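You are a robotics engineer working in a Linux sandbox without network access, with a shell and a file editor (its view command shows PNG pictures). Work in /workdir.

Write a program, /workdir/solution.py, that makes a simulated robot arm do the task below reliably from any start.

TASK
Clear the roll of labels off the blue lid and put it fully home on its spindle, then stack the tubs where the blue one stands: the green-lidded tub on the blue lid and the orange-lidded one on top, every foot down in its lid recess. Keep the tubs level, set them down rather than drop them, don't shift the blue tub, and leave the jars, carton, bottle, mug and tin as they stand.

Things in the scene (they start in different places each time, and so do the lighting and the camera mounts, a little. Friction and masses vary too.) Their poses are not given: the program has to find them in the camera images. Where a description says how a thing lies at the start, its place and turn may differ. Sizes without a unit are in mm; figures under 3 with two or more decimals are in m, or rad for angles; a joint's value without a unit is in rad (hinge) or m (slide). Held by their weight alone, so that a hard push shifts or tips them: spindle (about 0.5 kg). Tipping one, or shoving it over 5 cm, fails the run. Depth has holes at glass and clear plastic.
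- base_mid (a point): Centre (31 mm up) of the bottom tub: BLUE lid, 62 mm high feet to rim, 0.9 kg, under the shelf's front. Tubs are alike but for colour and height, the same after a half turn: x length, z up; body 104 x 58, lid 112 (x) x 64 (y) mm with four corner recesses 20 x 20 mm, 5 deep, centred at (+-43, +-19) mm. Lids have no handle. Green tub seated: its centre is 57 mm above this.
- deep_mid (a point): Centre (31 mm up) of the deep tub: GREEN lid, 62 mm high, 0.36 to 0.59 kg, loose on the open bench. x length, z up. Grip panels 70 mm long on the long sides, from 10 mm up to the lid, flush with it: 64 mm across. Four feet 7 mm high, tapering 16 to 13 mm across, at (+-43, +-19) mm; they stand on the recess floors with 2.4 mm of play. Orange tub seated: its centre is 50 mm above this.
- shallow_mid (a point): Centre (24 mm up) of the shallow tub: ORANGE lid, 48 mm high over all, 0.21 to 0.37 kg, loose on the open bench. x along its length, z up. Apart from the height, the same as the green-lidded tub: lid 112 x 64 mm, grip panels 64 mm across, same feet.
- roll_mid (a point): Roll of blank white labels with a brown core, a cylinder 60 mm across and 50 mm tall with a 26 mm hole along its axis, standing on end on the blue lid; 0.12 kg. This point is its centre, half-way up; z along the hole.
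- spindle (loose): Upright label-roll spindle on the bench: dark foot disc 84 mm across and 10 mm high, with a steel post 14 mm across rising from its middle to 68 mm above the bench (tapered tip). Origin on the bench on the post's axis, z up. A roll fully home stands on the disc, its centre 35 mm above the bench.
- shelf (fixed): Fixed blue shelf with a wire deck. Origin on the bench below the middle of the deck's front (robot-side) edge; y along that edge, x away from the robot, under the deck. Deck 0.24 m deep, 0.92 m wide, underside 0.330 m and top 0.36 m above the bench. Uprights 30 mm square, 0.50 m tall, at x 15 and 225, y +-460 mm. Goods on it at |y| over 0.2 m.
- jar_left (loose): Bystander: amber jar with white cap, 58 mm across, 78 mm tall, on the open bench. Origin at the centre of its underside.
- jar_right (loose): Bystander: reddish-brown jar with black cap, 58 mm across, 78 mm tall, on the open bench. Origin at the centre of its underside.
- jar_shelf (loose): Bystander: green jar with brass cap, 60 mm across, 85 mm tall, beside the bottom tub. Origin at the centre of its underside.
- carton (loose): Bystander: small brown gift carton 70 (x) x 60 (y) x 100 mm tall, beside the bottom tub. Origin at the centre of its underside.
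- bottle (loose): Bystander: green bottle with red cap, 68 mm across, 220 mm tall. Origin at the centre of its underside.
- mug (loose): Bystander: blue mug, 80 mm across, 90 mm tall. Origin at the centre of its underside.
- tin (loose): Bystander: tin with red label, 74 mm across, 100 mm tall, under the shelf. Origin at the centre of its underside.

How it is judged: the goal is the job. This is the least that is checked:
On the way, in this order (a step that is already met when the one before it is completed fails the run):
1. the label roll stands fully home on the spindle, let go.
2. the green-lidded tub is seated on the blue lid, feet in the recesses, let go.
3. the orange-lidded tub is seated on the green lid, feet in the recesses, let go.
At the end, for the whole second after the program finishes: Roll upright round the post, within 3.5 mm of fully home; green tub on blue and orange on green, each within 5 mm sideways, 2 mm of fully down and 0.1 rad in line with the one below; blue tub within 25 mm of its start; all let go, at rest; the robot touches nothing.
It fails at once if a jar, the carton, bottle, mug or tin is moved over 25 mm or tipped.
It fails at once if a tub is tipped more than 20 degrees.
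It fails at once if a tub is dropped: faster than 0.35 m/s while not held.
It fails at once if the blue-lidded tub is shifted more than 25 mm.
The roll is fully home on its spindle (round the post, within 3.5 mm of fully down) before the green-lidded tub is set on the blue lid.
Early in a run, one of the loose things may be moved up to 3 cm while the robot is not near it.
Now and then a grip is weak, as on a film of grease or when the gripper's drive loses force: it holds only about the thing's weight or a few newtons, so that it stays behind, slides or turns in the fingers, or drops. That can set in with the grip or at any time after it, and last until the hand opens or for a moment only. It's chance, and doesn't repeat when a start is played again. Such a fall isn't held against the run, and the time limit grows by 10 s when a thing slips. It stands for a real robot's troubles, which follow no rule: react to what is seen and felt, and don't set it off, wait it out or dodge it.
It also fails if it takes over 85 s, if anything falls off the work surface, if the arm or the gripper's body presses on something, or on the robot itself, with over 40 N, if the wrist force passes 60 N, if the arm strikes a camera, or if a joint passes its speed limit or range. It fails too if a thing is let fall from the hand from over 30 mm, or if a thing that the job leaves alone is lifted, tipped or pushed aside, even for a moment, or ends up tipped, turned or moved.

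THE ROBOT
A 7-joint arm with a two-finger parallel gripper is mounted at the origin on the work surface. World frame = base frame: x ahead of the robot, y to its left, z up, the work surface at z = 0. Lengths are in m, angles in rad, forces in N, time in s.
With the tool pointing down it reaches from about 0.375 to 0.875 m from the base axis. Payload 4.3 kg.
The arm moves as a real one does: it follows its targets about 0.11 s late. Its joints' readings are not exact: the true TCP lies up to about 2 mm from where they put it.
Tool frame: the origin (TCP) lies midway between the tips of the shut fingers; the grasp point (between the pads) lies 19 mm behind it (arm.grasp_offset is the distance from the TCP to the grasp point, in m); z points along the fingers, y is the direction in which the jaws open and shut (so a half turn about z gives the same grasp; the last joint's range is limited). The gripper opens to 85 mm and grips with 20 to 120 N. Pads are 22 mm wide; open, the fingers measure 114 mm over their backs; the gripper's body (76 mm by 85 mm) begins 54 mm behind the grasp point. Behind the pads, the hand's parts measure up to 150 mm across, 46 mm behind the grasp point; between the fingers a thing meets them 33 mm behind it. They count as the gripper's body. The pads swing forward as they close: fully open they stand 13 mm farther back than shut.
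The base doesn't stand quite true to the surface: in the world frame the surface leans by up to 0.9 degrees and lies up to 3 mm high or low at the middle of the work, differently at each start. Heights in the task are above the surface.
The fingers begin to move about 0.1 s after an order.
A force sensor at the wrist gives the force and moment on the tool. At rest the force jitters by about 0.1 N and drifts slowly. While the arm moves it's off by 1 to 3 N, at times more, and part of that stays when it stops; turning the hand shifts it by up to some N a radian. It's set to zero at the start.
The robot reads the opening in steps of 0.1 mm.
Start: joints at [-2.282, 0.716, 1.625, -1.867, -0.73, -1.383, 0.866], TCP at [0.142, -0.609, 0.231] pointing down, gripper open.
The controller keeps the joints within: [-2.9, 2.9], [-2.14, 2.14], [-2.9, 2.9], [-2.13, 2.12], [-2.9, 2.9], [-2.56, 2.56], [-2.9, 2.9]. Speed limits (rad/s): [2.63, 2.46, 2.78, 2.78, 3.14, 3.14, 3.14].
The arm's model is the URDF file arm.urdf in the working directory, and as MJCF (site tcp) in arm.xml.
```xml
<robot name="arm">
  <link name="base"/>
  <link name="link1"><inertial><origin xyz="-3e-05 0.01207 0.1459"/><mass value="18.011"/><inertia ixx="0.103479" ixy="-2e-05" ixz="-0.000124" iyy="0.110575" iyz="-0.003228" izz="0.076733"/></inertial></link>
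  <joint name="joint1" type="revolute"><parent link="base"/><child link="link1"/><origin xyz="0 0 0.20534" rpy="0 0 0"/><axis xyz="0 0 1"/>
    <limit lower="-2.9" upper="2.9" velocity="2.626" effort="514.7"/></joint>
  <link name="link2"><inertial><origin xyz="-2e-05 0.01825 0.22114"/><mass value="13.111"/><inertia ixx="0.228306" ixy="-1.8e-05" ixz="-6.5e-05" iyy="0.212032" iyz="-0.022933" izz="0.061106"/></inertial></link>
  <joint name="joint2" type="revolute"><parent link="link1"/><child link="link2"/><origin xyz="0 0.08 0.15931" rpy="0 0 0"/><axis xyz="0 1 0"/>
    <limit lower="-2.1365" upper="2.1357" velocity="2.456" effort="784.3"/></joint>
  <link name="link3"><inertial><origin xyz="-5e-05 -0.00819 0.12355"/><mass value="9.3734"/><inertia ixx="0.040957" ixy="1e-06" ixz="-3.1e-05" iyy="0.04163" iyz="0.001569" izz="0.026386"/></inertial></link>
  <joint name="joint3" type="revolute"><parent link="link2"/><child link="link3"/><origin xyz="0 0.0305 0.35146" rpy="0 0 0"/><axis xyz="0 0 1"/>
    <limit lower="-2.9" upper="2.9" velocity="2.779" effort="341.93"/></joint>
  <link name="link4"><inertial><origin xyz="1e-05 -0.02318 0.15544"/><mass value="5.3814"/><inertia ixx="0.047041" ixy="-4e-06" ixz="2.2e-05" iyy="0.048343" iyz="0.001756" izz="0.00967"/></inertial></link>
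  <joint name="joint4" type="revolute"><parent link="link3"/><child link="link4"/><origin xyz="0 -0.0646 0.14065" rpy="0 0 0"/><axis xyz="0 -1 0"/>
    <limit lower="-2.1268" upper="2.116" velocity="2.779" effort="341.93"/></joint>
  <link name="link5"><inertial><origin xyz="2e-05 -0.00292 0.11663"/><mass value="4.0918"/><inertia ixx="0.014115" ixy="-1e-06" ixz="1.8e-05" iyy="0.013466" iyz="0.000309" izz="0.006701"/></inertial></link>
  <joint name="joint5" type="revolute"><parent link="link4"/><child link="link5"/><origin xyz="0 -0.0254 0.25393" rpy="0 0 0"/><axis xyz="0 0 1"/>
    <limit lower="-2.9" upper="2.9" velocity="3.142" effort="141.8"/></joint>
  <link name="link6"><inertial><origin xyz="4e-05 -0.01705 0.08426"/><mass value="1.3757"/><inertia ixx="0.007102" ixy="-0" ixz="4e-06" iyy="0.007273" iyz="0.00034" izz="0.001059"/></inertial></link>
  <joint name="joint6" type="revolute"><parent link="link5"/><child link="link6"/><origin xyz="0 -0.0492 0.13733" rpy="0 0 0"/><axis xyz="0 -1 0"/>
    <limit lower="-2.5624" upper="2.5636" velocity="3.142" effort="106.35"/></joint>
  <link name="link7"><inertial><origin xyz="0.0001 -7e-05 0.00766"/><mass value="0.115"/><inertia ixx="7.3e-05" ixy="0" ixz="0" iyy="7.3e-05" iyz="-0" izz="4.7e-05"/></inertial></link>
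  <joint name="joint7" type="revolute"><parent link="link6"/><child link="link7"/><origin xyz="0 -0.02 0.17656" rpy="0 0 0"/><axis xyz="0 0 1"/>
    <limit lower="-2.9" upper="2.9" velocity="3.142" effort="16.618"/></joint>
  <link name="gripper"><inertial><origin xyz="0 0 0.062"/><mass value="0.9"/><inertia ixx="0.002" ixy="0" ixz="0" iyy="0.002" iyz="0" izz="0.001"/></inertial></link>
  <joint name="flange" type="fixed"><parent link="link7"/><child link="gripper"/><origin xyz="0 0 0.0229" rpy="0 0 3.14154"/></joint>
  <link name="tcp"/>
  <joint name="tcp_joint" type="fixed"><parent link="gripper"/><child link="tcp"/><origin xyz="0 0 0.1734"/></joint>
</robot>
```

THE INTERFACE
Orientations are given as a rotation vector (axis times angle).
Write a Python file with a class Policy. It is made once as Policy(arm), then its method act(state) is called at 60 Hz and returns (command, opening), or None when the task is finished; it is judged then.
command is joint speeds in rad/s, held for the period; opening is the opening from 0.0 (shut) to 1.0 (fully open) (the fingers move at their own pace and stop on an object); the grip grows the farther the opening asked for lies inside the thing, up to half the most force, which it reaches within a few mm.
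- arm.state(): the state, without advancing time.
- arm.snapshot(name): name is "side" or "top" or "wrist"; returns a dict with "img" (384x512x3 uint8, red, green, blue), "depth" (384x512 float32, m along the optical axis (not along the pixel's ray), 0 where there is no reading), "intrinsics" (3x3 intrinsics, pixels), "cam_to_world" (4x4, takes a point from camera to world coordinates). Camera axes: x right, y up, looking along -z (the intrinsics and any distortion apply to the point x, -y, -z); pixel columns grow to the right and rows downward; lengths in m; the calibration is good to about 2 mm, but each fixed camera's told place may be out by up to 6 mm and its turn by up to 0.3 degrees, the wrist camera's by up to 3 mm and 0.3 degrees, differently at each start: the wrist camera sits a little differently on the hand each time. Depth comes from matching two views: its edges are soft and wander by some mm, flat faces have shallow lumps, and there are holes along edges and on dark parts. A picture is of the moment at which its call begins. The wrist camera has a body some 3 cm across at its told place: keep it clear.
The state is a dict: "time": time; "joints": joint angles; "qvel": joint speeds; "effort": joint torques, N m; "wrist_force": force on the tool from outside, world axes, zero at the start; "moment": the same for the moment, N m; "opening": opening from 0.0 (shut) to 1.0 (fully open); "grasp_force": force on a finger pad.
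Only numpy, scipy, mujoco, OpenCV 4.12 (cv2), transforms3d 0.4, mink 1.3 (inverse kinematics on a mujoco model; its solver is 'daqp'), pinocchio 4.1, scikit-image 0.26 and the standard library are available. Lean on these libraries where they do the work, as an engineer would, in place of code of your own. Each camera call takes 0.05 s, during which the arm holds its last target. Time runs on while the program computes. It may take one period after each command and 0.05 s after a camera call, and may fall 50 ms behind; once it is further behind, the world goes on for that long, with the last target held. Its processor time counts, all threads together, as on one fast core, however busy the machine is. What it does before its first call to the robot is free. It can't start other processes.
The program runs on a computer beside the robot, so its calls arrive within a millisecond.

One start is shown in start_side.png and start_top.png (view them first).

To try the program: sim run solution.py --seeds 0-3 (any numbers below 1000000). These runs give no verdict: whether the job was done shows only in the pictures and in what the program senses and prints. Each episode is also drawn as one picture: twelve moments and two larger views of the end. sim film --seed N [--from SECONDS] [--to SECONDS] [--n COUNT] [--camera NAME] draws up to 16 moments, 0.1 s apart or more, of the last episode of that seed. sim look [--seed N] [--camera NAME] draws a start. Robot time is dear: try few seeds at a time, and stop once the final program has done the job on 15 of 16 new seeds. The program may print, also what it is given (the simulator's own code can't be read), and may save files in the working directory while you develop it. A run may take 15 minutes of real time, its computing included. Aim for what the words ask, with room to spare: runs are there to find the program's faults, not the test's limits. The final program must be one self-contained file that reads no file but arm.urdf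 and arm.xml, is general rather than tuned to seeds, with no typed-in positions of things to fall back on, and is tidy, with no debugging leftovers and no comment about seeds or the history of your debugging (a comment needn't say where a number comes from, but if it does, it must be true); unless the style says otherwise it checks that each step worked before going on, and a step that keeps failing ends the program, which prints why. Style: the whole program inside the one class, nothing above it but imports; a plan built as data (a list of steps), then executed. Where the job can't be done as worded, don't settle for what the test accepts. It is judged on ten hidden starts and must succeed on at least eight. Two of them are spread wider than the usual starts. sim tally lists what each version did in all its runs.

View /workdir/start_side.png

View /workdir/start_top.png

```bash
cd /workdir; ls -la; cat arm.xml; sim --help; nproc; which python python3; python3 -V
```

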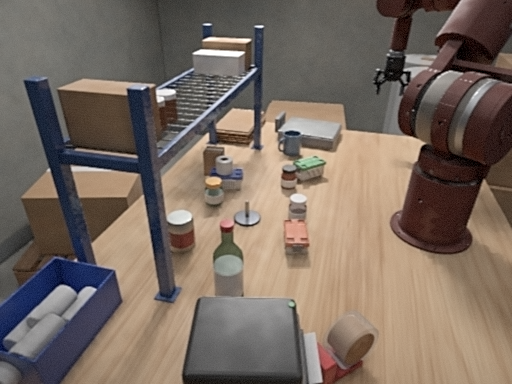

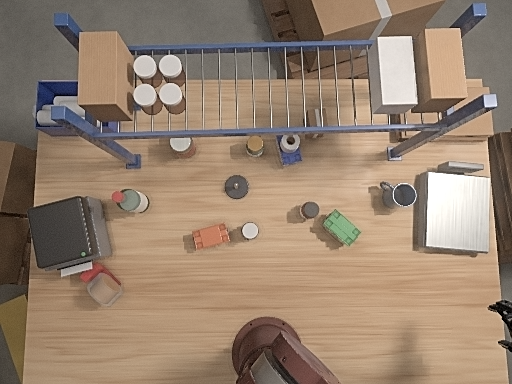

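```text
total 608
drwxr-xr-x  3 agent agent   4096 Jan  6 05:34 .
drwxr-xr-x 23 root  root    4096 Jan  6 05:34 ..
-rw-r--r--  1 agent agent   3497 Jan  1  1970 arm.urdf
-rw-r--r--  1 agent agent   2430 Jan  1  1970 arm.xml
drwxr-xr-x  2 agent agent   4096 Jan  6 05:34 pics
-rw-r--r--  1 agent agent 303905 Jan  1  1970 start_side.png
-rw-r--r--  1 agent agent 292593 Jan  1  1970 start_top.png
<mujoco model="arm">
  <compiler angle="radian" eulerseq="XYZ"/>
  <worldbody>
    <body name="link1" pos="0 0 0.20534" euler="0 0 0">
      <joint name="joint1" axis="0 0 1" range="-2.9 2.9" armature="33.3"/>
      <inertial pos="-3e-05 0.01207 0.1459" mass="18.011" fullinertia="0.103479 0.110575 0.076733 -2e-05 -0.000124 -0.003228"/>
      <body name="link2" pos="0 0.08 0.15931" euler="0 0 0">
        <joint name="joint2" axis="0 1 0" range="-2.1365 2.1357" armature="64.1"/>
        <inertial pos="-2e-05 0.01825 0.22114" mass="13.111" fullinertia="0.228306 0.212032 0.061106 -1.8e-05 -6.5e-05 -0.022933"/>
        <body name="link3" pos="0 0.0305 0.35146" euler="0 0 0">
          <joint name="joint3" axis="0 0 1" range="-2.9 2.9" armature="18.8"/>
          <inertial pos="-5e-05 -0.00819 0.12355" mass="9.3734" fullinertia="0.040957 0.04163 0.026386 1e-06 -3.1e-05 0.001569"/>
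          <body name="link4" pos="0 -0.0646 0.14065" euler="0 0 0">
            <joint name="joint4" axis="0 -1 0" range="-2.1268 2.116" armature="18.7"/>
            <inertial pos="1e-05 -0.02318 0.15544" mass="5.3814" fullinertia="0.047041 0.048343 0.00967 -4e-06 2.2e-05 0.001756"/>
            <body name="link5" pos="0 -0.0254 0.25393" euler="0 0 0">
              <joint name="joint5" axis="0 0 1" range="-2.9 2.9" armature="3.79"/>
              <inertial pos="2e-05 -0.00292 0.11663" mass="4.0918" fullinertia="0.014115 0.013466 0.006701 -1e-06 1.8e-05 0.000309"/>
              <body name="link6" pos="0 -0.0492 0.13733" euler="0 0 0">
                <joint name="joint6" axis="0 -1 0" range="-2.5624 2.5636" armature="2.15"/>
                <inertial pos="4e-05 -0.01705 0.08426" mass="1.3757" fullinertia="0.007102 0.007273 0.001059 -0 4e-06 0.00034"/>
                <body name="link7" pos="0 -0.02 0.17656" euler="0 0 0">
                  <joint name="joint7" axis="0 0 1" range="-2.9 2.9" armature="0.109"/>
                  <inertial pos="0.0001 -7e-05 0.00766" mass="0.115" fullinertia="7.3e-05 7.3e-05 4.7e-05 0 0 -0"/>
                  <body name="gripper" pos="0 0 0.0229" euler="0 0 3.14154">
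                    <inertial pos="0 0 0.062" mass="0.9" diaginertia="0.002 0.002 0.001"/>
                    <site name="tcp" pos="0 0 0.1734"/>
                  </body>
                </body>
              </body>
            </body>
          </body>
        </body>
      </body>
    </body>
  </worldbody>
</mujoco>usage: sim [-h] {run,look,film,tally} ...

positional arguments:
  {run,look,film,tally}

options:
  -h, --help            show this help message and exit
4
/bin/python
/bin/python3
Python 3.13.15
```

```bash
cd /workdir; for c in run look film tally; do sim $c --help; done; ls pics; python -c "import matplotlib; print(matplotlib.__version__)"; python -c "import PIL; print(PIL.__version__)"; pip list 2>/dev/null
```

```text
usage: sim run [-h] [--seeds SEEDS] [--film] program

positional arguments:
  program

options:
  -h, --help     show this help message and exit
  --seeds SEEDS
  --film
usage: sim look [-h] [--seed SEED] [--camera CAMERA]

options:
  -h, --help       show this help message and exit
  --seed SEED
  --camera CAMERA
usage: sim film [-h] [--seed SEED] [--from START] [--to STOP] [--n N]
                [--camera CAMERA]

options:
  -h, --help       show this help message and exit
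  --seed SEED
  --from START
  --to STOP
  --n N
  --camera CAMERA
usage: sim tally [-h] [program]

positional arguments:
  program

options:
  -h, --help  show this help message and exit
12.3.0
Traceback (most recent call last):
  File "<string>", line 1, in <module>
    import matplotlib; print(matplotlib.__version__)
    ^^^^^^^^^^^^^^^^^
ModuleNotFoundError: No module named 'matplotlib'
```

```bash
cd /workdir; for s in 1 2 3 4 5 6; do sim look --seed $s --camera top; done; sim look --seed 1 --camera wrist; sim look --seed 1 --camera side;  ls pics
```

```text
picture: /workdir/pics/look_1.png
picture: /workdir/pics/look_2.png
picture: /workdir/pics/look_3.png
picture: /workdir/pics/look_4.png
picture: /workdir/pics/look_5.png
picture: /workdir/pics/look_6.png
picture: /workdir/pics/look_7.png
picture: /workdir/pics/look_8.png
look_1.png
look_2.png
look_3.png
look_4.png
look_5.png
look_6.png
look_7.png
look_8.png
```

```bash
cd /workdir; python -c "
from PIL import Image
ims=[Image.open(f'pics/look_{i}.png') for i in range(1,9)]
print([i.size for i in ims])
w,h=ims[0].size
M=Image.new('RGB',(w*3,h*3))
for k,i in enumerate(ims): M.paste(i,((k%3)*w,(k//3)*h))
M.save('pics/m.png')"
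```

View /workdir/pics/m.png

```text
[(512, 384), (512, 384), (512, 384), (512, 384), (512, 384), (512, 384), (512, 384), (512, 384)]
```

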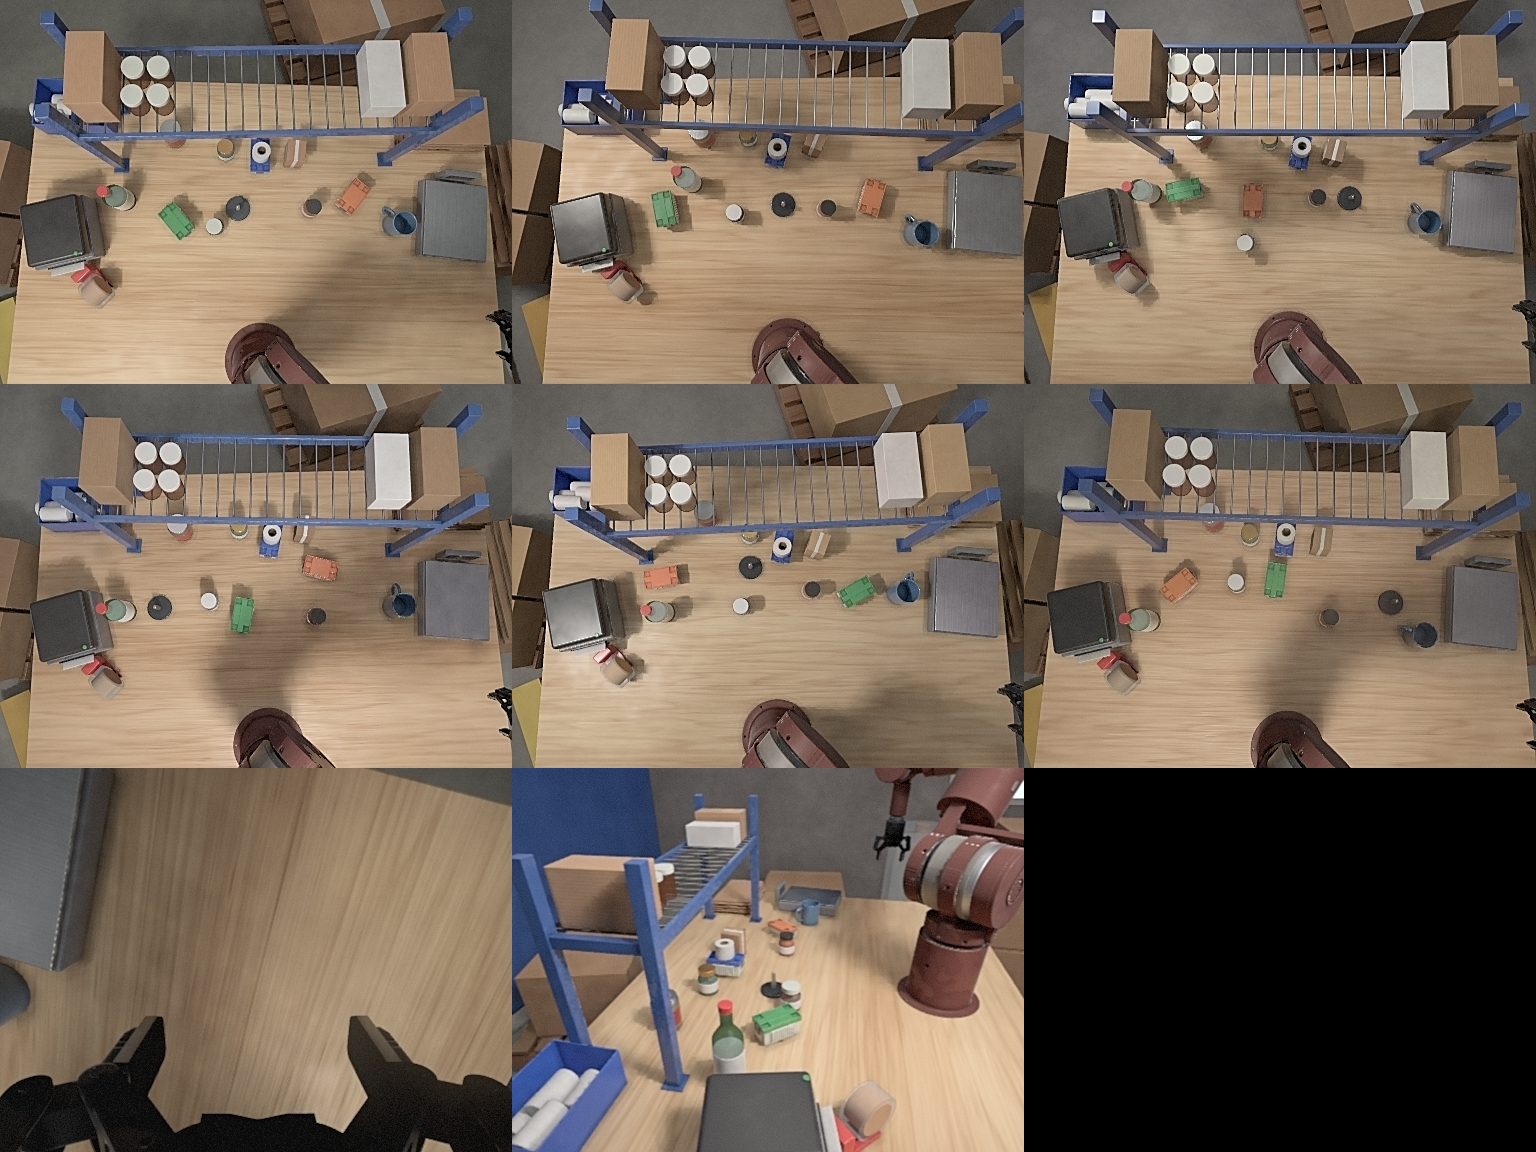

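```bash
cd /workdir; mkdir -p dev data; cat > dev/probe.py <<'E'
import numpy as np, pickle, time, os
class Policy:
    def __init__(s, arm):
        s.arm=arm
        print([a for a in dir(arm) if not a.startswith('_')], arm.grasp_offset)
    def act(s, st):
        d={n:s.arm.snapshot(n) for n in ('top','side','wrist')}
        d['top2']=s.arm.snapshot('top')
        d['st']=st
        n=len([f for f in os.listdir('data') if f.startswith('p')])
        pickle.dump(d,open(f'data/p{n}.pkl','wb'))
        if n==0:
            print(st)
            for k in ('top','side','wrist'): print(k,{a:(b if np.size(b)<20 else b.shape) for a,b in d[k].items()})
        return None
E
time sim run dev/probe.py --seeds 0; ls data pics
```

```text
seed 0: ran (1.5 s)
  peaks (forces smoothed over 0.04 s; joint_speed as a share of its limit): {'wrist_N': 0.02, 'joint_speed': 0.0}
  printed:
    ['Unreachable', 'grasp_offset', 'snapshot', 'state'] 0.0187
    {'time': 0.0, 'joints': array([-2.28240204,  0.71621169,  1.62431719, -1.867084  , -0.72986085,
           -1.3833037 ,  0.86590207]), 'qvel': array([-0.00225957, -0.00079679, -0.00163082, -0.00013429,  0.00084661,
            0.00332535,  0.00041786]), 'effort': array([ 4.73264495e-02, -8.68727609e+01,  2.07673340e+01,  2.95244327e+01,
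           -1.68300560e+00,  9.34141928e-03,  1.01786202e-02]), 'wrist_force': array([0., 0., 0.]), 'moment': array([-0.00436783, -0.00282527, -0.00656991]), 'grasp_force': 0.0, 'opening': 1.000117096018735}
    top {'img': (384, 512, 3), 'depth': (384, 512), 'intrinsics': array([[353.71675466,   0.        , 251.53326273],
           [  0.        , 353.71675466, 193.66960471],
           [  0.        ,   0.        ,   1.        ]]), 'cam_to_world': array([[ 0.01099136,  0.9897672 , -0.14226766,  0.36131143],
           [-0.99990624,  0.00971713, -0.00964822,  0.04158253],
           [-0.00816706,  0.14236037,  0.9897812 ,  1.22561956],
           [ 0.        ,  0.        ,  0.        ,  1.        ]])}
    side {'img': (384, 512, 3), 'depth': (384, 512), 'intrinsics': array([[373.63236802,   0.        , 256.17404152],
           [  0.        , 373.63236802, 191.46576834],
           [  0.        ,   0.        ,   1.        ]]), 'cam_to_world': array([[-0.97066627,  0.11768366, -0.20966054,  0.28590029],
           [-0.24036022, -0.49610514,  0.83433006,  1.01937425],
           [-0.00582666,  0.86025011,  0.509839  ,  0.67001137],
           [ 0.        ,  0.        ,  0.        ,  1.        ]])}
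    wrist {'img': (384, 512, 3), 'depth': (384, 512), 'intrinsics': array([[311.69752895,   0.        , 254.04536685],
           [  0.        , 311.69752895, 190.14492478],
           [  0.        ,   0.        ,   1.        ]]), 'cam_to_world': array([[-9.73671112e-01,  2.17769146e-01,  6.73881683e-02,
             1.61037458e-01],
           [-2.27957158e-01, -9.30563504e-01, -2.86508462e-01,
            -6.80906450e-01],
           [ 3.16267137e-04, -2.94326628e-01,  9.55704837e-01,
             3.73593965e-01],
           [ 0.00000000e+00,  0.00000000e+00,  0.00000000e+00,
             1.00000000e+00]])}
1 run
data:
p0.pkl

pics:
look_1.png
look_2.png
look_3.png
look_4.png
look_5.png
look_6.png
look_7.png
look_8.png
m.png

real	0m7.173s
user	0m0.036s
sys	0m0.008s
```

```bash
cd /workdir; sim run dev/probe.py --seeds 1-11 | grep -c ran; cat > dev/u.py <<'E'
import numpy as np, cv2, pickle, mujoco
def cloud(s):
    K=s['intrinsics'];T=s['cam_to_world'];d=s['depth'].astype(float)
    v,u=np.mgrid[:384,:512]
    P=np.stack([(u-K[0,2])/K[0,0]*d,-(v-K[1,2])/K[1,1]*d,-d],-1)
    return P@T[:3,:3].T+T[:3,3], d>0
def zcol(z,ok,lo=-0.01,hi=0.13):
    c=cv2.applyColorMap(np.clip((z-lo)/(hi-lo)*255,0,255).astype(np.uint8),cv2.COLORMAP_TURBO);c[~ok]=0;return c
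m=mujoco.MjModel.from_xml_path('/workdir/arm.xml');dd=mujoco.MjData(m)
def fk(q):
    dd.qpos[:]=q;mujoco.mj_kinematics(m,dd);T=np.eye(4);T[:3,:3]=dd.site_xmat[0].reshape(3,3);T[:3,3]=dd.site_xpos[0];return T
np.set_printoptions(precision=4,suppress=True,linewidth=160)
E
cd dev; python -c "
from u import *
for i in range(12):
    d=pickle.load(open(f'../data/p{i}.pkl','rb'))
    T=np.linalg.inv(fk(d['st']['joints']))@d['wrist']['cam_to_world']
    if i<2: print(T, fk(d['st']['joints']))
    print(T[:3,3],T[:3,2],d['top']['cam_to_world'][:3,3],d['side']['cam_to_world'][:3,3],d['wrist']['intrinsics'][0,0])
d=pickle.load(open('../data/p0.pkl','rb'))
r=[]
for k in ('top','side','wrist'):
    P,ok=cloud(d[k]); a=np.hstack([d[k]['img'][...,::-1],zcol(P[...,2],ok)])
    r.append(a)
cv2.imwrite('../pics/a.png',cv2.resize(np.vstack(r),None,fx=1.5,fy=1.5,interpolation=0))
"
```

View /workdir/pics/a.png

```text
11
[[ 0.0002  0.9559  0.2936  0.0748]
 [ 1.      0.     -0.0006 -0.0018]
 [-0.0006  0.2936 -0.9559 -0.1427]
 [ 0.      0.      0.      1.    ]] [[ 0.2278 -0.9737  0.0001  0.1423]
 [-0.9737 -0.2278  0.0008 -0.6084]
 [-0.0007 -0.0003 -1.      0.2309]
 [ 0.      0.      0.      1.    ]]
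[ 0.0748 -0.0018 -0.1427] [ 0.2936 -0.0006 -0.9559] [0.3613 0.0416 1.2256] [0.2859 1.0194 0.67  ] 311.6975289465989
[[ 0.0002  0.9559  0.2936  0.0748]
 [ 1.      0.     -0.0006 -0.0018]
 [-0.0006  0.2936 -0.9559 -0.1427]
 [ 0.      0.      0.      1.    ]] [[ 0.2278 -0.9737  0.0001  0.1423]
 [-0.9737 -0.2278  0.0008 -0.6084]
 [-0.0007 -0.0003 -1.      0.2309]
 [ 0.      0.      0.      1.    ]]
[ 0.0748 -0.0018 -0.1427] [ 0.2936 -0.0006 -0.9559] [0.355  0.0313 1.2049] [0.2854 1.0263 0.6721] 311.6975289465989
[ 0.0748 -0.0018 -0.1427] [ 0.2936 -0.0006 -0.9559] [0.3753 0.0735 1.2067] [0.3103 1.0229 0.6569] 311.6975289465989
[ 0.0748 -0.0018 -0.1427] [ 0.2936 -0.0006 -0.9559] [0.3687 0.035  1.2344] [0.2934 1.0326 0.6505] 311.6975289465989
[ 0.0748 -0.0018 -0.1427] [ 0.2936 -0.0006 -0.9559] [0.3879 0.0466 1.233 ] [0.2845 1.0356 0.6557] 311.6975289465989
[ 0.0748 -0.0018 -0.1427] [ 0.2936 -0.0006 -0.9559] [0.3645 0.0356 1.2353] [0.2923 1.0132 0.6849] 311.6975289465989
[ 0.0748 -0.0018 -0.1427] [ 0.2936 -0.0006 -0.9559] [0.3689 0.0533 1.2072] [0.2942 1.047  0.6533] 311.6975289465989
[ 0.0748 -0.0018 -0.1427] [ 0.2936 -0.0006 -0.9559] [0.3367 0.0369 1.2133] [0.2737 1.011  0.6644] 311.6975289465989
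[ 0.0748 -0.0018 -0.1427] [ 0.2936 -0.0006 -0.9559] [0.3668 0.0675 1.2398] [0.314  1.0435 0.6537] 311.6975289465989
[ 0.0748 -0.0018 -0.1427] [ 0.2936 -0.0006 -0.9559] [0.3874 0.0532 1.2226] [0.2846 1.0494 0.6539] 311.6975289465989
[ 0.0748 -0.0018 -0.1427] [ 0.2936 -0.0006 -0.9559] [0.3692 0.0378 1.2288] [0.3031 1.0445 0.6616] 311.6975289465989
[ 0.0748 -0.0018 -0.1427] [ 0.2936 -0.0006 -0.9559] [0.3645 0.0592 1.2355] [0.2986 1.0143 0.6549] 311.6975289465989
```

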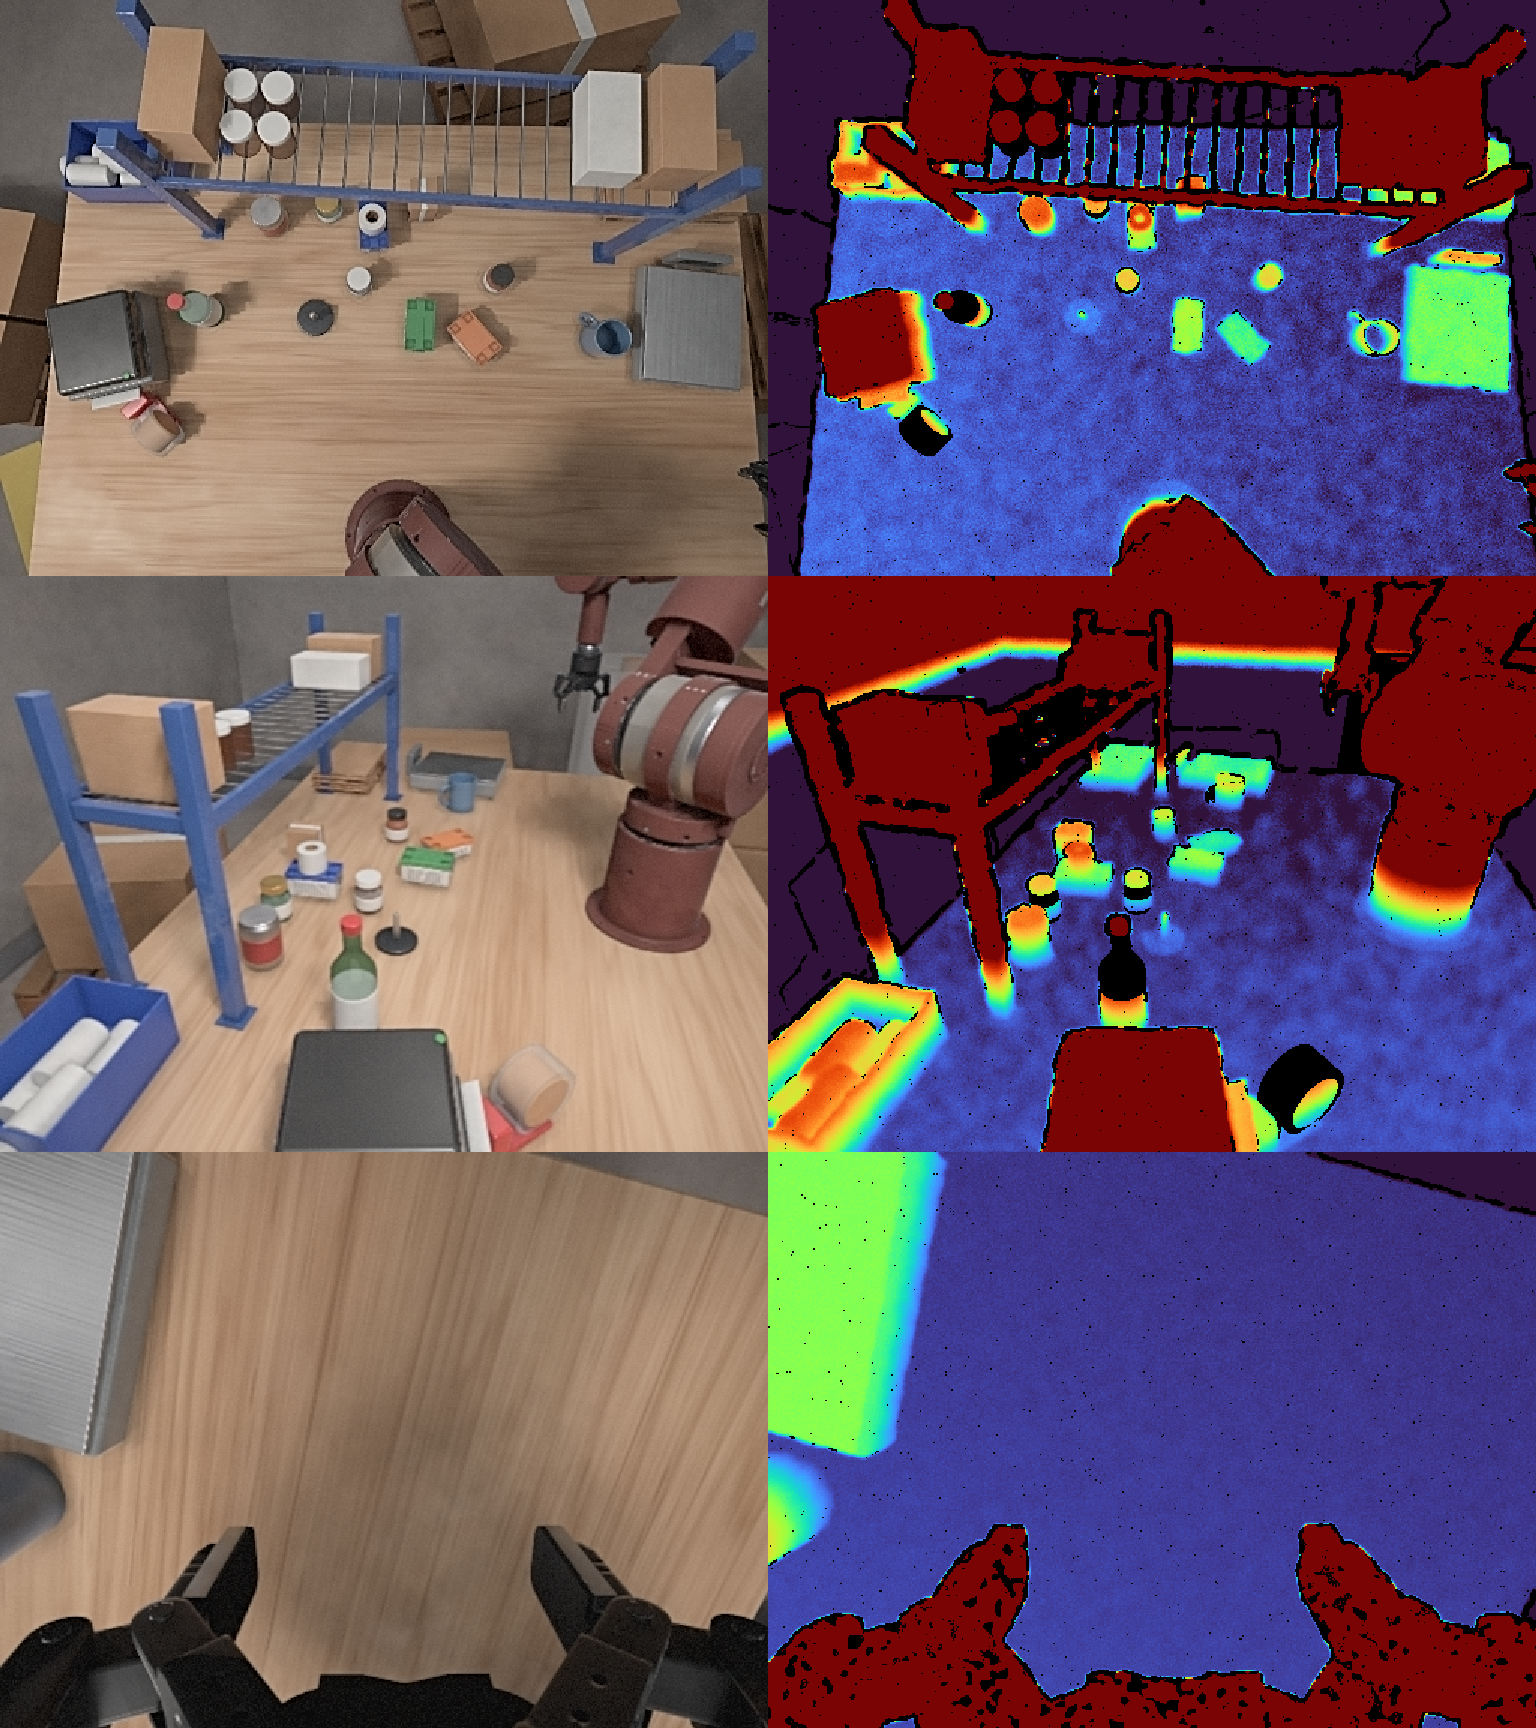

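```bash
cd /workdir/dev; cat > o.py <<'E'
from u import *
ims=[]
for i in range(12):
    d=pickle.load(open(f'../data/p{i}.pkl','rb'))
    P,ok=cloud(d['top']);img=d['top']['img']
    sel=ok&(P[...,2]<0.30)&(P[...,2]>-0.05)
    p=P[sel];c=img[sel];o=np.argsort(p[:,2]);p=p[o];c=c[o]
    M=np.zeros((350,640,3),np.uint8);s=580
    for (x,y,z),cc in zip(p,c):
        cv2.circle(M,(int(320-y*s),int((0.9-x)*s)),1,tuple(int(a) for a in cc[::-1]),-1)
    hi=ok&(P[...,2]>0.34)&(P[...,2]<0.375)&(abs(P[...,1])<0.18)&(P[...,0]>0.4)
    for x,y,z in P[hi]:
        cv2.circle(M,(int(320-y*s),int((0.9-x)*s)),0,(255,0,255),-1)
    print(i,np.percentile(P[hi][:,0],1))
    for x in np.arange(0.3,0.9,0.1): cv2.line(M,(0,int((0.9-x)*s)),(640,int((0.9-x)*s)),(0,0,0),1);cv2.putText(M,f'{x:.1f}',(0,int((0.9-x)*s)),0,0.4,(0,255,255))
    for y in np.arange(-0.5,0.6,0.1): cv2.line(M,(int(320-y*s),0),(int(320-y*s),350),(0,0,0),1)
    ims.append(M)
cv2.imwrite('../pics/a.png',np.vstack([np.hstack(ims[3*k:3*k+3]) for k in range(4)]))
E
python o.py
```

View /workdir/pics/a.png

```text
0 0.6398307635407322
1 0.6316601672193066
2 0.6380862047108727
3 0.6258816450044619
4 0.6434151055634717
5 0.6051447567756125
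6 0.6419386097575619
7 0.6357725301808907
8 0.6330744886605674
9 0.6540695078867907
10 0.6475880948648925
11 0.6186804598242263
```

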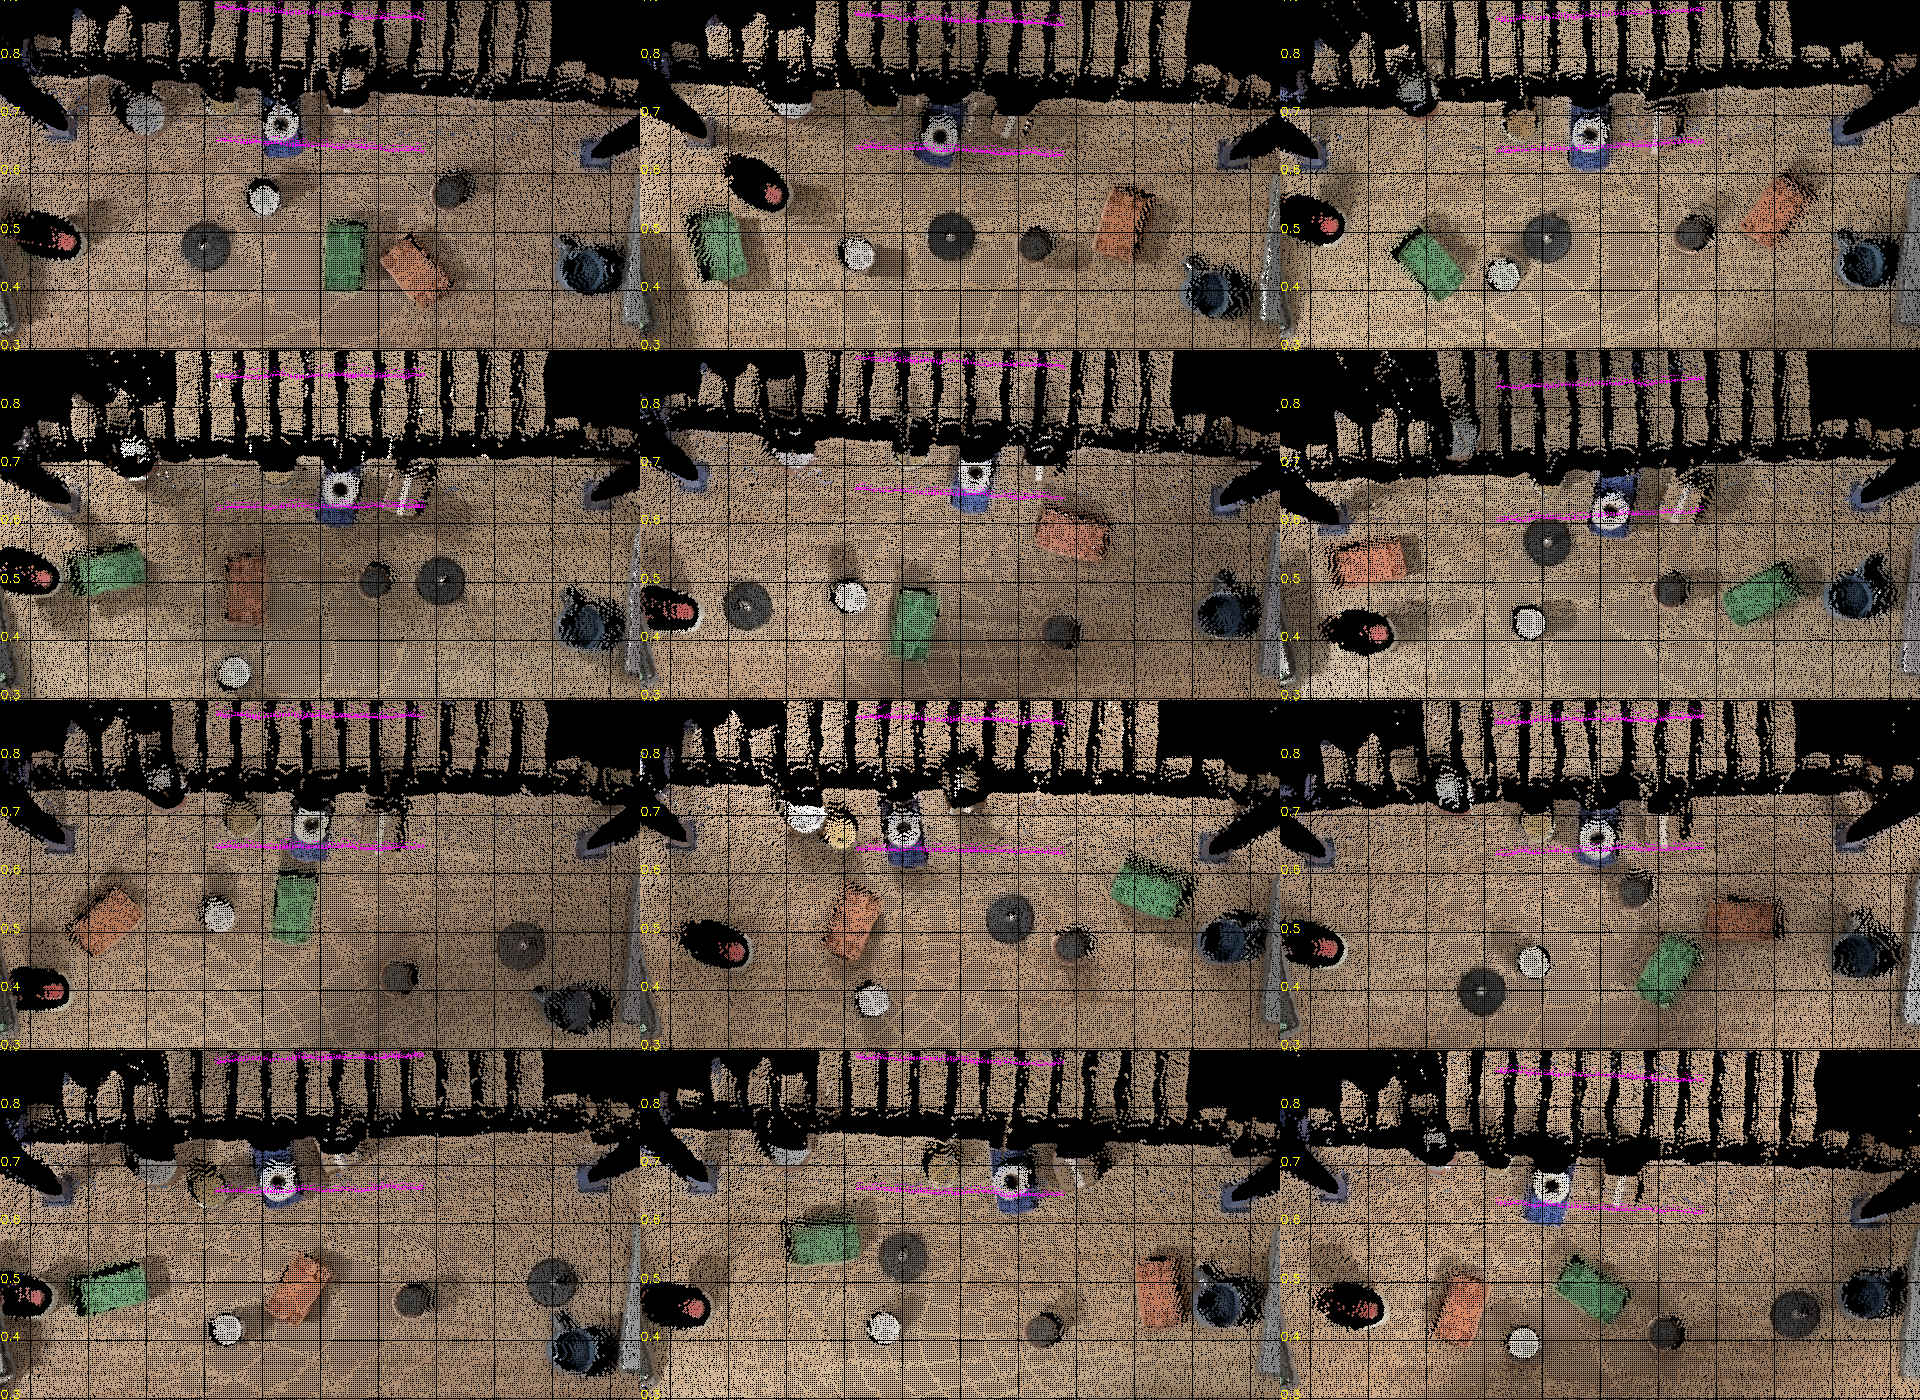

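```bash
cd /workdir/dev; cat > k.py <<'E'
from u import *
from scipy.spatial.transform import Rotation as Ro
from scipy.optimize import least_squares
lo=np.array([-2.9,-2.14,-2.9,-2.13,-2.9,-2.56,-2.9]);hi=np.array([2.9,2.14,2.9,2.12,2.9,2.56,2.9])
def tool(p,yaw,tilt,camdown=True):
    f=np.array([np.cos(yaw),np.sin(yaw),0]);z=f*np.sin(tilt)+np.array([0,0,-np.cos(tilt)])
    x=f*np.cos(tilt)+np.array([0,0,np.sin(tilt)])
    if camdown:x=-x
    T=np.eye(4);T[:3,:3]=np.c_[x,np.cross(z,x),z];T[:3,3]=p;return T
def ik3(T,q3,q0):
    def f(v):
        F=fk(np.insert(v,2,q3));return np.r_[F[:3,3]-T[:3,3],0.3*Ro.from_matrix(F[:3,:3]@T[:3,:3].T).as_rotvec()]
    r=least_squares(f,np.delete(q0,2));return np.insert(r.x,2,q3),r.cost<1e-9
if __name__=='__main__':
  for x,t in((0.66,30),(0.62,30),(0.62,40),(0.66,45),(0.4,0),(0.5,30)):
    print('x',x,'tilt',t)
    T=tool([x,0,0.12],0,np.radians(t))
    for q3 in np.arange(-2,2.6,0.4):
        q,ok=ik3(T,q3,np.array([-q3*.6,0.4,q3,-2,-0.2*q3,-0.8,0]))
        fk(q)
        print('  ',q,ok,'elbow',dd.xpos[4],'j6',dd.xpos[6])
E
python k.py
```

```text
x 0.66 tilt 30
   [ 2.7012 -0.8423 -2.     -1.7071  1.7711  0.9083  1.2226] True elbow [ 0.309  -0.2975  0.6484] j6 [ 0.4899 -0.0068  0.4523]
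   [ 0.6078  1.5532 -1.6    -1.6729  2.0152 -1.3507  2.0301] True elbow [0.3388 0.3726 0.4379] j6 [0.4891 0.0089 0.4519]
   [ 0.6204  1.2038 -1.2    -1.6638  1.7301 -0.9177  1.975 ] True elbow [0.3055 0.3253 0.5974] j6 [0.4895 0.0079 0.4521]
   [ 0.5109  0.9091 -0.8    -1.6997  1.4182 -0.5446  2.0381] True elbow [0.2818 0.2331 0.7036] j6 [0.489  0.009  0.4518]
   [ 0.3267  0.7074 -0.4    -1.7905  0.9753 -0.2584  2.3255] True elbow [0.2684 0.1448 0.755 ] j6 [0.4862 0.0137 0.4502]
   [ 0.0705  0.576  -0.     -2.0351 -0.152  -0.0151 -2.9283] False elbow [0.2641 0.0647 0.7774] j6 [0.4732 0.0052 0.4436]
   [-0.4461  0.541   0.4    -2.2407 -2.3678 -0.1806 -0.9517] True elbow [ 0.2701 -0.0726  0.7735] j6 [ 0.4595 -0.0116  0.4348]
   [-0.6876  0.565   0.8    -2.3476 -2.031  -0.3961 -1.2593] True elbow [ 0.2754 -0.1415  0.7555] j6 [ 0.4571 -0.0061  0.4334]
   [-0.9075  0.6765  1.2    -2.416  -1.8475 -0.6555 -1.4148] True elbow [ 0.2872 -0.2261  0.7107] j6 [ 0.4565 -0.0031  0.433 ]
   [-1.0622  0.9462  1.6    -2.4553 -1.7132 -1.0473 -1.5606] True elbow [ 0.3109 -0.3269  0.6   ] j6 [ 0.4563 -0.0002  0.4329]
   [-1.0797  1.444   2.     -2.4606 -1.6737 -1.648  -1.7621] True elbow [ 0.3549 -0.3722  0.3686] j6 [0.4566 0.0038 0.4331]
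   [-2.0834 -0.7916  2.4    -2.4224 -0.5155  0.4429 -2.0136] True elbow [0.2945 0.2008 0.7415] j6 [0.4579 0.0086 0.4339]
x 0.62 tilt 30
   [ 2.6938 -0.7848 -2.     -1.815   1.7592  0.8789  1.3185] True elbow [ 0.2915 -0.2924  0.6713] j6 [ 0.4503 -0.005   0.4526]
   [ 0.6361  1.5485 -1.6    -1.7789  2.0245 -1.3833  1.9579] True elbow [0.3278 0.3818 0.4402] j6 [0.4496 0.0075 0.4522]
   [ 0.6499  1.1701 -1.2    -1.7693  1.7634 -0.9157  1.8878] True elbow [0.2894 0.3293 0.6121] j6 [0.45   0.0062 0.4524]
   [ 0.5264  0.8589 -0.8    -1.803   1.4903 -0.5231  1.9247] True elbow [0.2631 0.2286 0.7212] j6 [0.4498 0.0069 0.4523]
   [ 0.3248  0.6553 -0.4    -1.8846  1.1074 -0.2311  2.1678] True elbow [0.249  0.1377 0.7701] j6 [0.4479 0.0112 0.4512]
   [-0.139   0.5326 -0.     -2.092  -3.641  -0.0452  0.3801] False elbow [0.2538 0.0108 0.7886] j6 [0.4275 0.0045 0.4368]
   [-0.4887  0.5     0.4    -2.3178 -2.6052 -0.1897 -0.7374] True elbow [ 0.2518 -0.0761  0.7844] j6 [ 0.4219 -0.0148  0.4362]
   [-0.7258  0.5229  0.8    -2.4399 -2.187  -0.3916 -1.1043] True elbow [ 0.2573 -0.1408  0.7679] j6 [ 0.4181 -0.009   0.434 ]
   [-0.9377  0.6223  1.2    -2.5148 -1.9386 -0.6283 -1.2903] True elbow [ 0.2689 -0.2192  0.7294] j6 [ 0.4169 -0.0055  0.4333]
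   [-1.0916  0.8627  1.6    -2.5597 -1.7368 -0.9824 -1.449 ] True elbow [ 0.2914 -0.3171  0.6357] j6 [ 0.4164 -0.0024  0.433 ]
   [-1.1262  1.3341  2.     -2.5731 -1.607  -1.5547 -1.6389] True elbow [ 0.3357 -0.3852  0.423 ] j6 [0.4163 0.0014 0.4329]
   [-2.0182 -0.7805  2.4    -2.5275 -0.3926  0.4987 -2.0924] True elbow [0.279  0.2158 0.745 ] j6 [0.4186 0.01   0.4342]
x 0.62 tilt 40
   [ 2.7448 -0.7524 -2.     -1.9921  1.4224  0.8862  1.7194] True elbow [ 0.2966 -0.2733  0.6838] j6 [0.3955 0.003  0.4183]
   [ 0.6571  1.6178 -1.6    -1.9486  2.2778 -1.4265  1.8164] True elbow [0.323  0.3911 0.406 ] j6 [0.3952 0.0049 0.4181]
   [ 0.6486  1.1909 -1.2    -1.9374  2.1176 -0.9593  1.5569] True elbow [0.2938 0.332  0.603 ] j6 [ 0.3956 -0.0003  0.4185]
   [ 0.4618  0.8497 -0.8    -1.9752  2.0862 -0.5923  1.273 ] True elbow [0.2743 0.2097 0.7243] j6 [ 0.395  -0.0059  0.4179]
   [ 0.1475  0.6458 -0.4    -2.0665  2.2624 -0.3864  0.8609] True elbow [0.2656 0.091  0.7728] j6 [ 0.3919 -0.013   0.4154]
   [-0.2221  0.5582 -0.     -2.2269 -3.558  -0.3577  0.2214] True elbow [ 0.2644 -0.0127  0.7821] j6 [ 0.3837 -0.0195  0.4085]
   [-0.5402  0.5569  0.4    -2.4004 -3.0622 -0.4635 -0.3528] True elbow [ 0.2676 -0.101   0.7691] j6 [ 0.375  -0.0188  0.4012]
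   [-0.789   0.6208  0.8    -2.5319 -2.6741 -0.6318 -0.7384] True elbow [ 0.2747 -0.1837  0.738 ] j6 [ 0.37   -0.0148  0.397 ]
   [-0.9796  0.7656  1.2    -2.6245 -2.3455 -0.8612 -1.0283] True elbow [ 0.2866 -0.2706  0.6777] j6 [ 0.3672 -0.0103  0.3946]
   [-1.1049  1.0401  1.6    -2.6843 -2.0547 -1.1945 -1.2972] True elbow [ 0.3057 -0.3579  0.558 ] j6 [ 0.3656 -0.0054  0.3932]
   [-1.1303  1.4971  2.     -2.7091 -1.8509 -1.6832 -1.604 ] True elbow [ 0.3354 -0.3892  0.3423] j6 [0.365  0.0007 0.3928]
   [-1.9589 -1.1005  2.4    -2.6719 -0.1176  0.9731 -2.1049] True elbow [0.3049 0.3279 0.6265] j6 [0.3671 0.0102 0.3946]
x 0.66 tilt 45
   [ 2.7587 -0.8097 -2.     -1.9694  1.2708  0.932   1.7908] True elbow [ 0.3168 -0.2757  0.6615] j6 [0.4101 0.0044 0.3975]
   [ 0.6476  1.666  -1.6    -1.9248  2.4052 -1.4059  1.8264] True elbow [0.3278 0.3889 0.3822] j6 [0.41   0.0051 0.3973]
   [ 0.6277  1.2465 -1.2    -1.9143  2.262  -0.9902  1.4983] True elbow [0.3109 0.3332 0.5785] j6 [ 0.4105 -0.0015  0.3978]
   [ 0.4346  0.9095 -0.8    -1.9574  2.2668 -0.6682  1.1329] True elbow [0.2989 0.2109 0.7034] j6 [ 0.4092 -0.0085  0.3965]
   [ 0.126   0.7103 -0.4    -2.0564  2.457  -0.5029  0.6779] True elbow [0.293  0.0885 0.7542] j6 [ 0.4052 -0.0156  0.3925]
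   [-0.2184  0.6272 -0.     -2.2033 -3.4761 -0.4855  0.1426] True elbow [ 0.2919 -0.0178  0.7631] j6 [ 0.3984 -0.0198  0.3857]
   [-0.5284  0.6321  0.4    -2.357  -3.0935 -0.5754 -0.3443] True elbow [ 0.2943 -0.1128  0.7468] j6 [ 0.3916 -0.0188  0.3789]
   [-0.7812  0.7149  0.8    -2.4833 -2.7487 -0.7381 -0.7327] True elbow [ 0.3    -0.2053  0.7059] j6 [ 0.3869 -0.0149  0.3742]
   [-0.9739  0.8964  1.2    -2.5752 -2.4418 -0.9779 -1.0659] True elbow [ 0.3092 -0.3001  0.6249] j6 [ 0.384  -0.0097  0.3713]
   [-1.0931  1.2303  1.6    -2.632  -2.1877 -1.3348 -1.406 ] True elbow [ 0.323  -0.3794  0.4681] j6 [ 0.3824 -0.0033  0.3697]
   [-1.0921  1.7353  2.     -2.6445 -2.0814 -1.8131 -1.8211] True elbow [ 0.3411 -0.3591  0.2261] j6 [0.3826 0.005  0.37  ]
   [-1.9852 -1.2018  2.4    -2.6133 -0.0432  1.0534 -2.0965] True elbow [0.3232 0.3421 0.5829] j6 [0.3841 0.01   0.3714]
x 0.4 tilt 0
   [ 2.7972 -0.4857 -2.     -2.2159 -0.6238 -0.8135  4.3497] True elbow [ 0.2188 -0.2244  0.7724] j6 [0.3813 0.0071 0.4929]
   [ 0.6633  1.5003 -1.6    -1.8347  1.4951 -1.5805  1.9688] True elbow [0.314  0.388  0.4637] j6 [0.4184 0.0078 0.4929]
   [ 0.729   1.0995 -1.2    -1.847   1.1731 -1.1214  2.2057] True elbow [0.2486 0.3388 0.6417] j6 [0.4161 0.0119 0.4929]
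   [ 0.6411  0.759  -0.8    -1.9193  0.7612 -0.7976  2.554 ] True elbow [0.2053 0.2349 0.7536] j6 [0.4111 0.0166 0.4929]
   [ 0.4232  0.5261 -0.4    -2.0424  0.3359 -0.6352  2.9404] True elbow [0.1846 0.1391 0.8028] j6 [0.404  0.0196 0.4929]
   [ 0.1221  0.3833 -0.     -2.1827  0.     -0.5757 -3.0195] True elbow [0.1771 0.068  0.8211] j6 [0.3976 0.0199 0.4929]
   [-0.2053  0.3007  0.4    -2.314  -0.2188 -0.5602 -2.7769] True elbow [0.1766 0.0153 0.8272] j6 [0.3929 0.0187 0.4929]
   [-0.5222  0.2579  0.8    -2.4261 -0.3507 -0.5617 -2.5803] True elbow [ 0.1803 -0.0282  0.8287] j6 [0.3894 0.0169 0.4929]
   [-0.8148  0.2507  1.2    -2.5153 -0.437  -0.578  -2.3943] True elbow [ 0.1871 -0.0715  0.8264] j6 [0.3864 0.0147 0.4929]
   [-1.0763  0.3035  1.6    -2.5815 -0.5262 -0.6371 -2.1796] True elbow [ 0.198  -0.1304  0.815 ] j6 [0.3836 0.0114 0.4929]
   [-1.2603  0.5633  2.     -2.6228 -0.6705 -0.8969 -1.8753] True elbow [ 0.2263 -0.2555  0.7494] j6 [0.3809 0.006  0.4929]
   [-1.9267 -0.4312  2.4    -2.4047  0.6362 -0.4952 -3.197 ] True elbow [0.2061 0.1005 0.83  ] j6 [0.4011 0.02   0.4929]
x 0.5 tilt 30
   [ 2.7347 -0.5921 -2.     -2.1329  1.7169  0.7912  1.6551] True elbow [ 0.2426 -0.2542  0.7402] j6 [0.3308 0.0017 0.4529]
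   [ 0.6839  1.5286 -1.6    -2.0841  2.0369 -1.4903  1.7207] True elbow [0.308  0.3961 0.4499] j6 [0.3307 0.003  0.4528]
   [ 0.711   1.0614 -1.2    -2.0735  1.8658 -0.9155  1.6101] True elbow [0.2464 0.3272 0.6572] j6 [0.3309 0.0008 0.4529]
   [ 0.5373  0.7051 -0.8    -2.1052  1.7449 -0.4848  1.527 ] True elbow [0.2101 0.2014 0.7695] j6 [ 0.3309 -0.0009  0.4529]
   [ 0.241   0.4987 -0.4    -2.1714  1.6989 -0.221   1.4355] True elbow [0.195  0.1004 0.8088] j6 [ 0.3307 -0.0027  0.4528]
   [-0.183   0.3909 -0.     -2.2913 -4.1557 -0.1074  0.8527] True elbow [0.1927 0.011  0.8196] j6 [ 0.3266 -0.0132  0.4504]
   [-0.6001  0.3808  0.4    -2.5526 -3.0882 -0.2737 -0.3191] True elbow [ 0.199  -0.0744  0.8122] j6 [ 0.3081 -0.019   0.4398]
   [-0.8405  0.4059  0.8    -2.6929 -2.6224 -0.4272 -0.6963] True elbow [ 0.2068 -0.1328  0.7985] j6 [ 0.3025 -0.0153  0.4365]
   [-1.0224  0.4715  1.2    -2.7852 -2.2659 -0.5919 -0.899 ] True elbow [ 0.2188 -0.1911  0.7757] j6 [ 0.3    -0.0124  0.4351]
   [-1.1547  0.5966  1.6    -2.8505 -1.925  -0.7908 -1.044 ] True elbow [ 0.2361 -0.2563  0.7355] j6 [ 0.2986 -0.0101  0.4343]
   [-1.232   0.8176  2.     -2.8952 -1.5709 -1.0635 -1.1748] True elbow [ 0.2622 -0.3308  0.6584] j6 [ 0.2976 -0.0077  0.4337]
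   [-1.8603 -1.0668  2.4    -2.8998 -0.2409  1.0376 -2.0105] True elbow [0.2686 0.3476 0.6405] j6 [0.2979 0.0085 0.4339]
```

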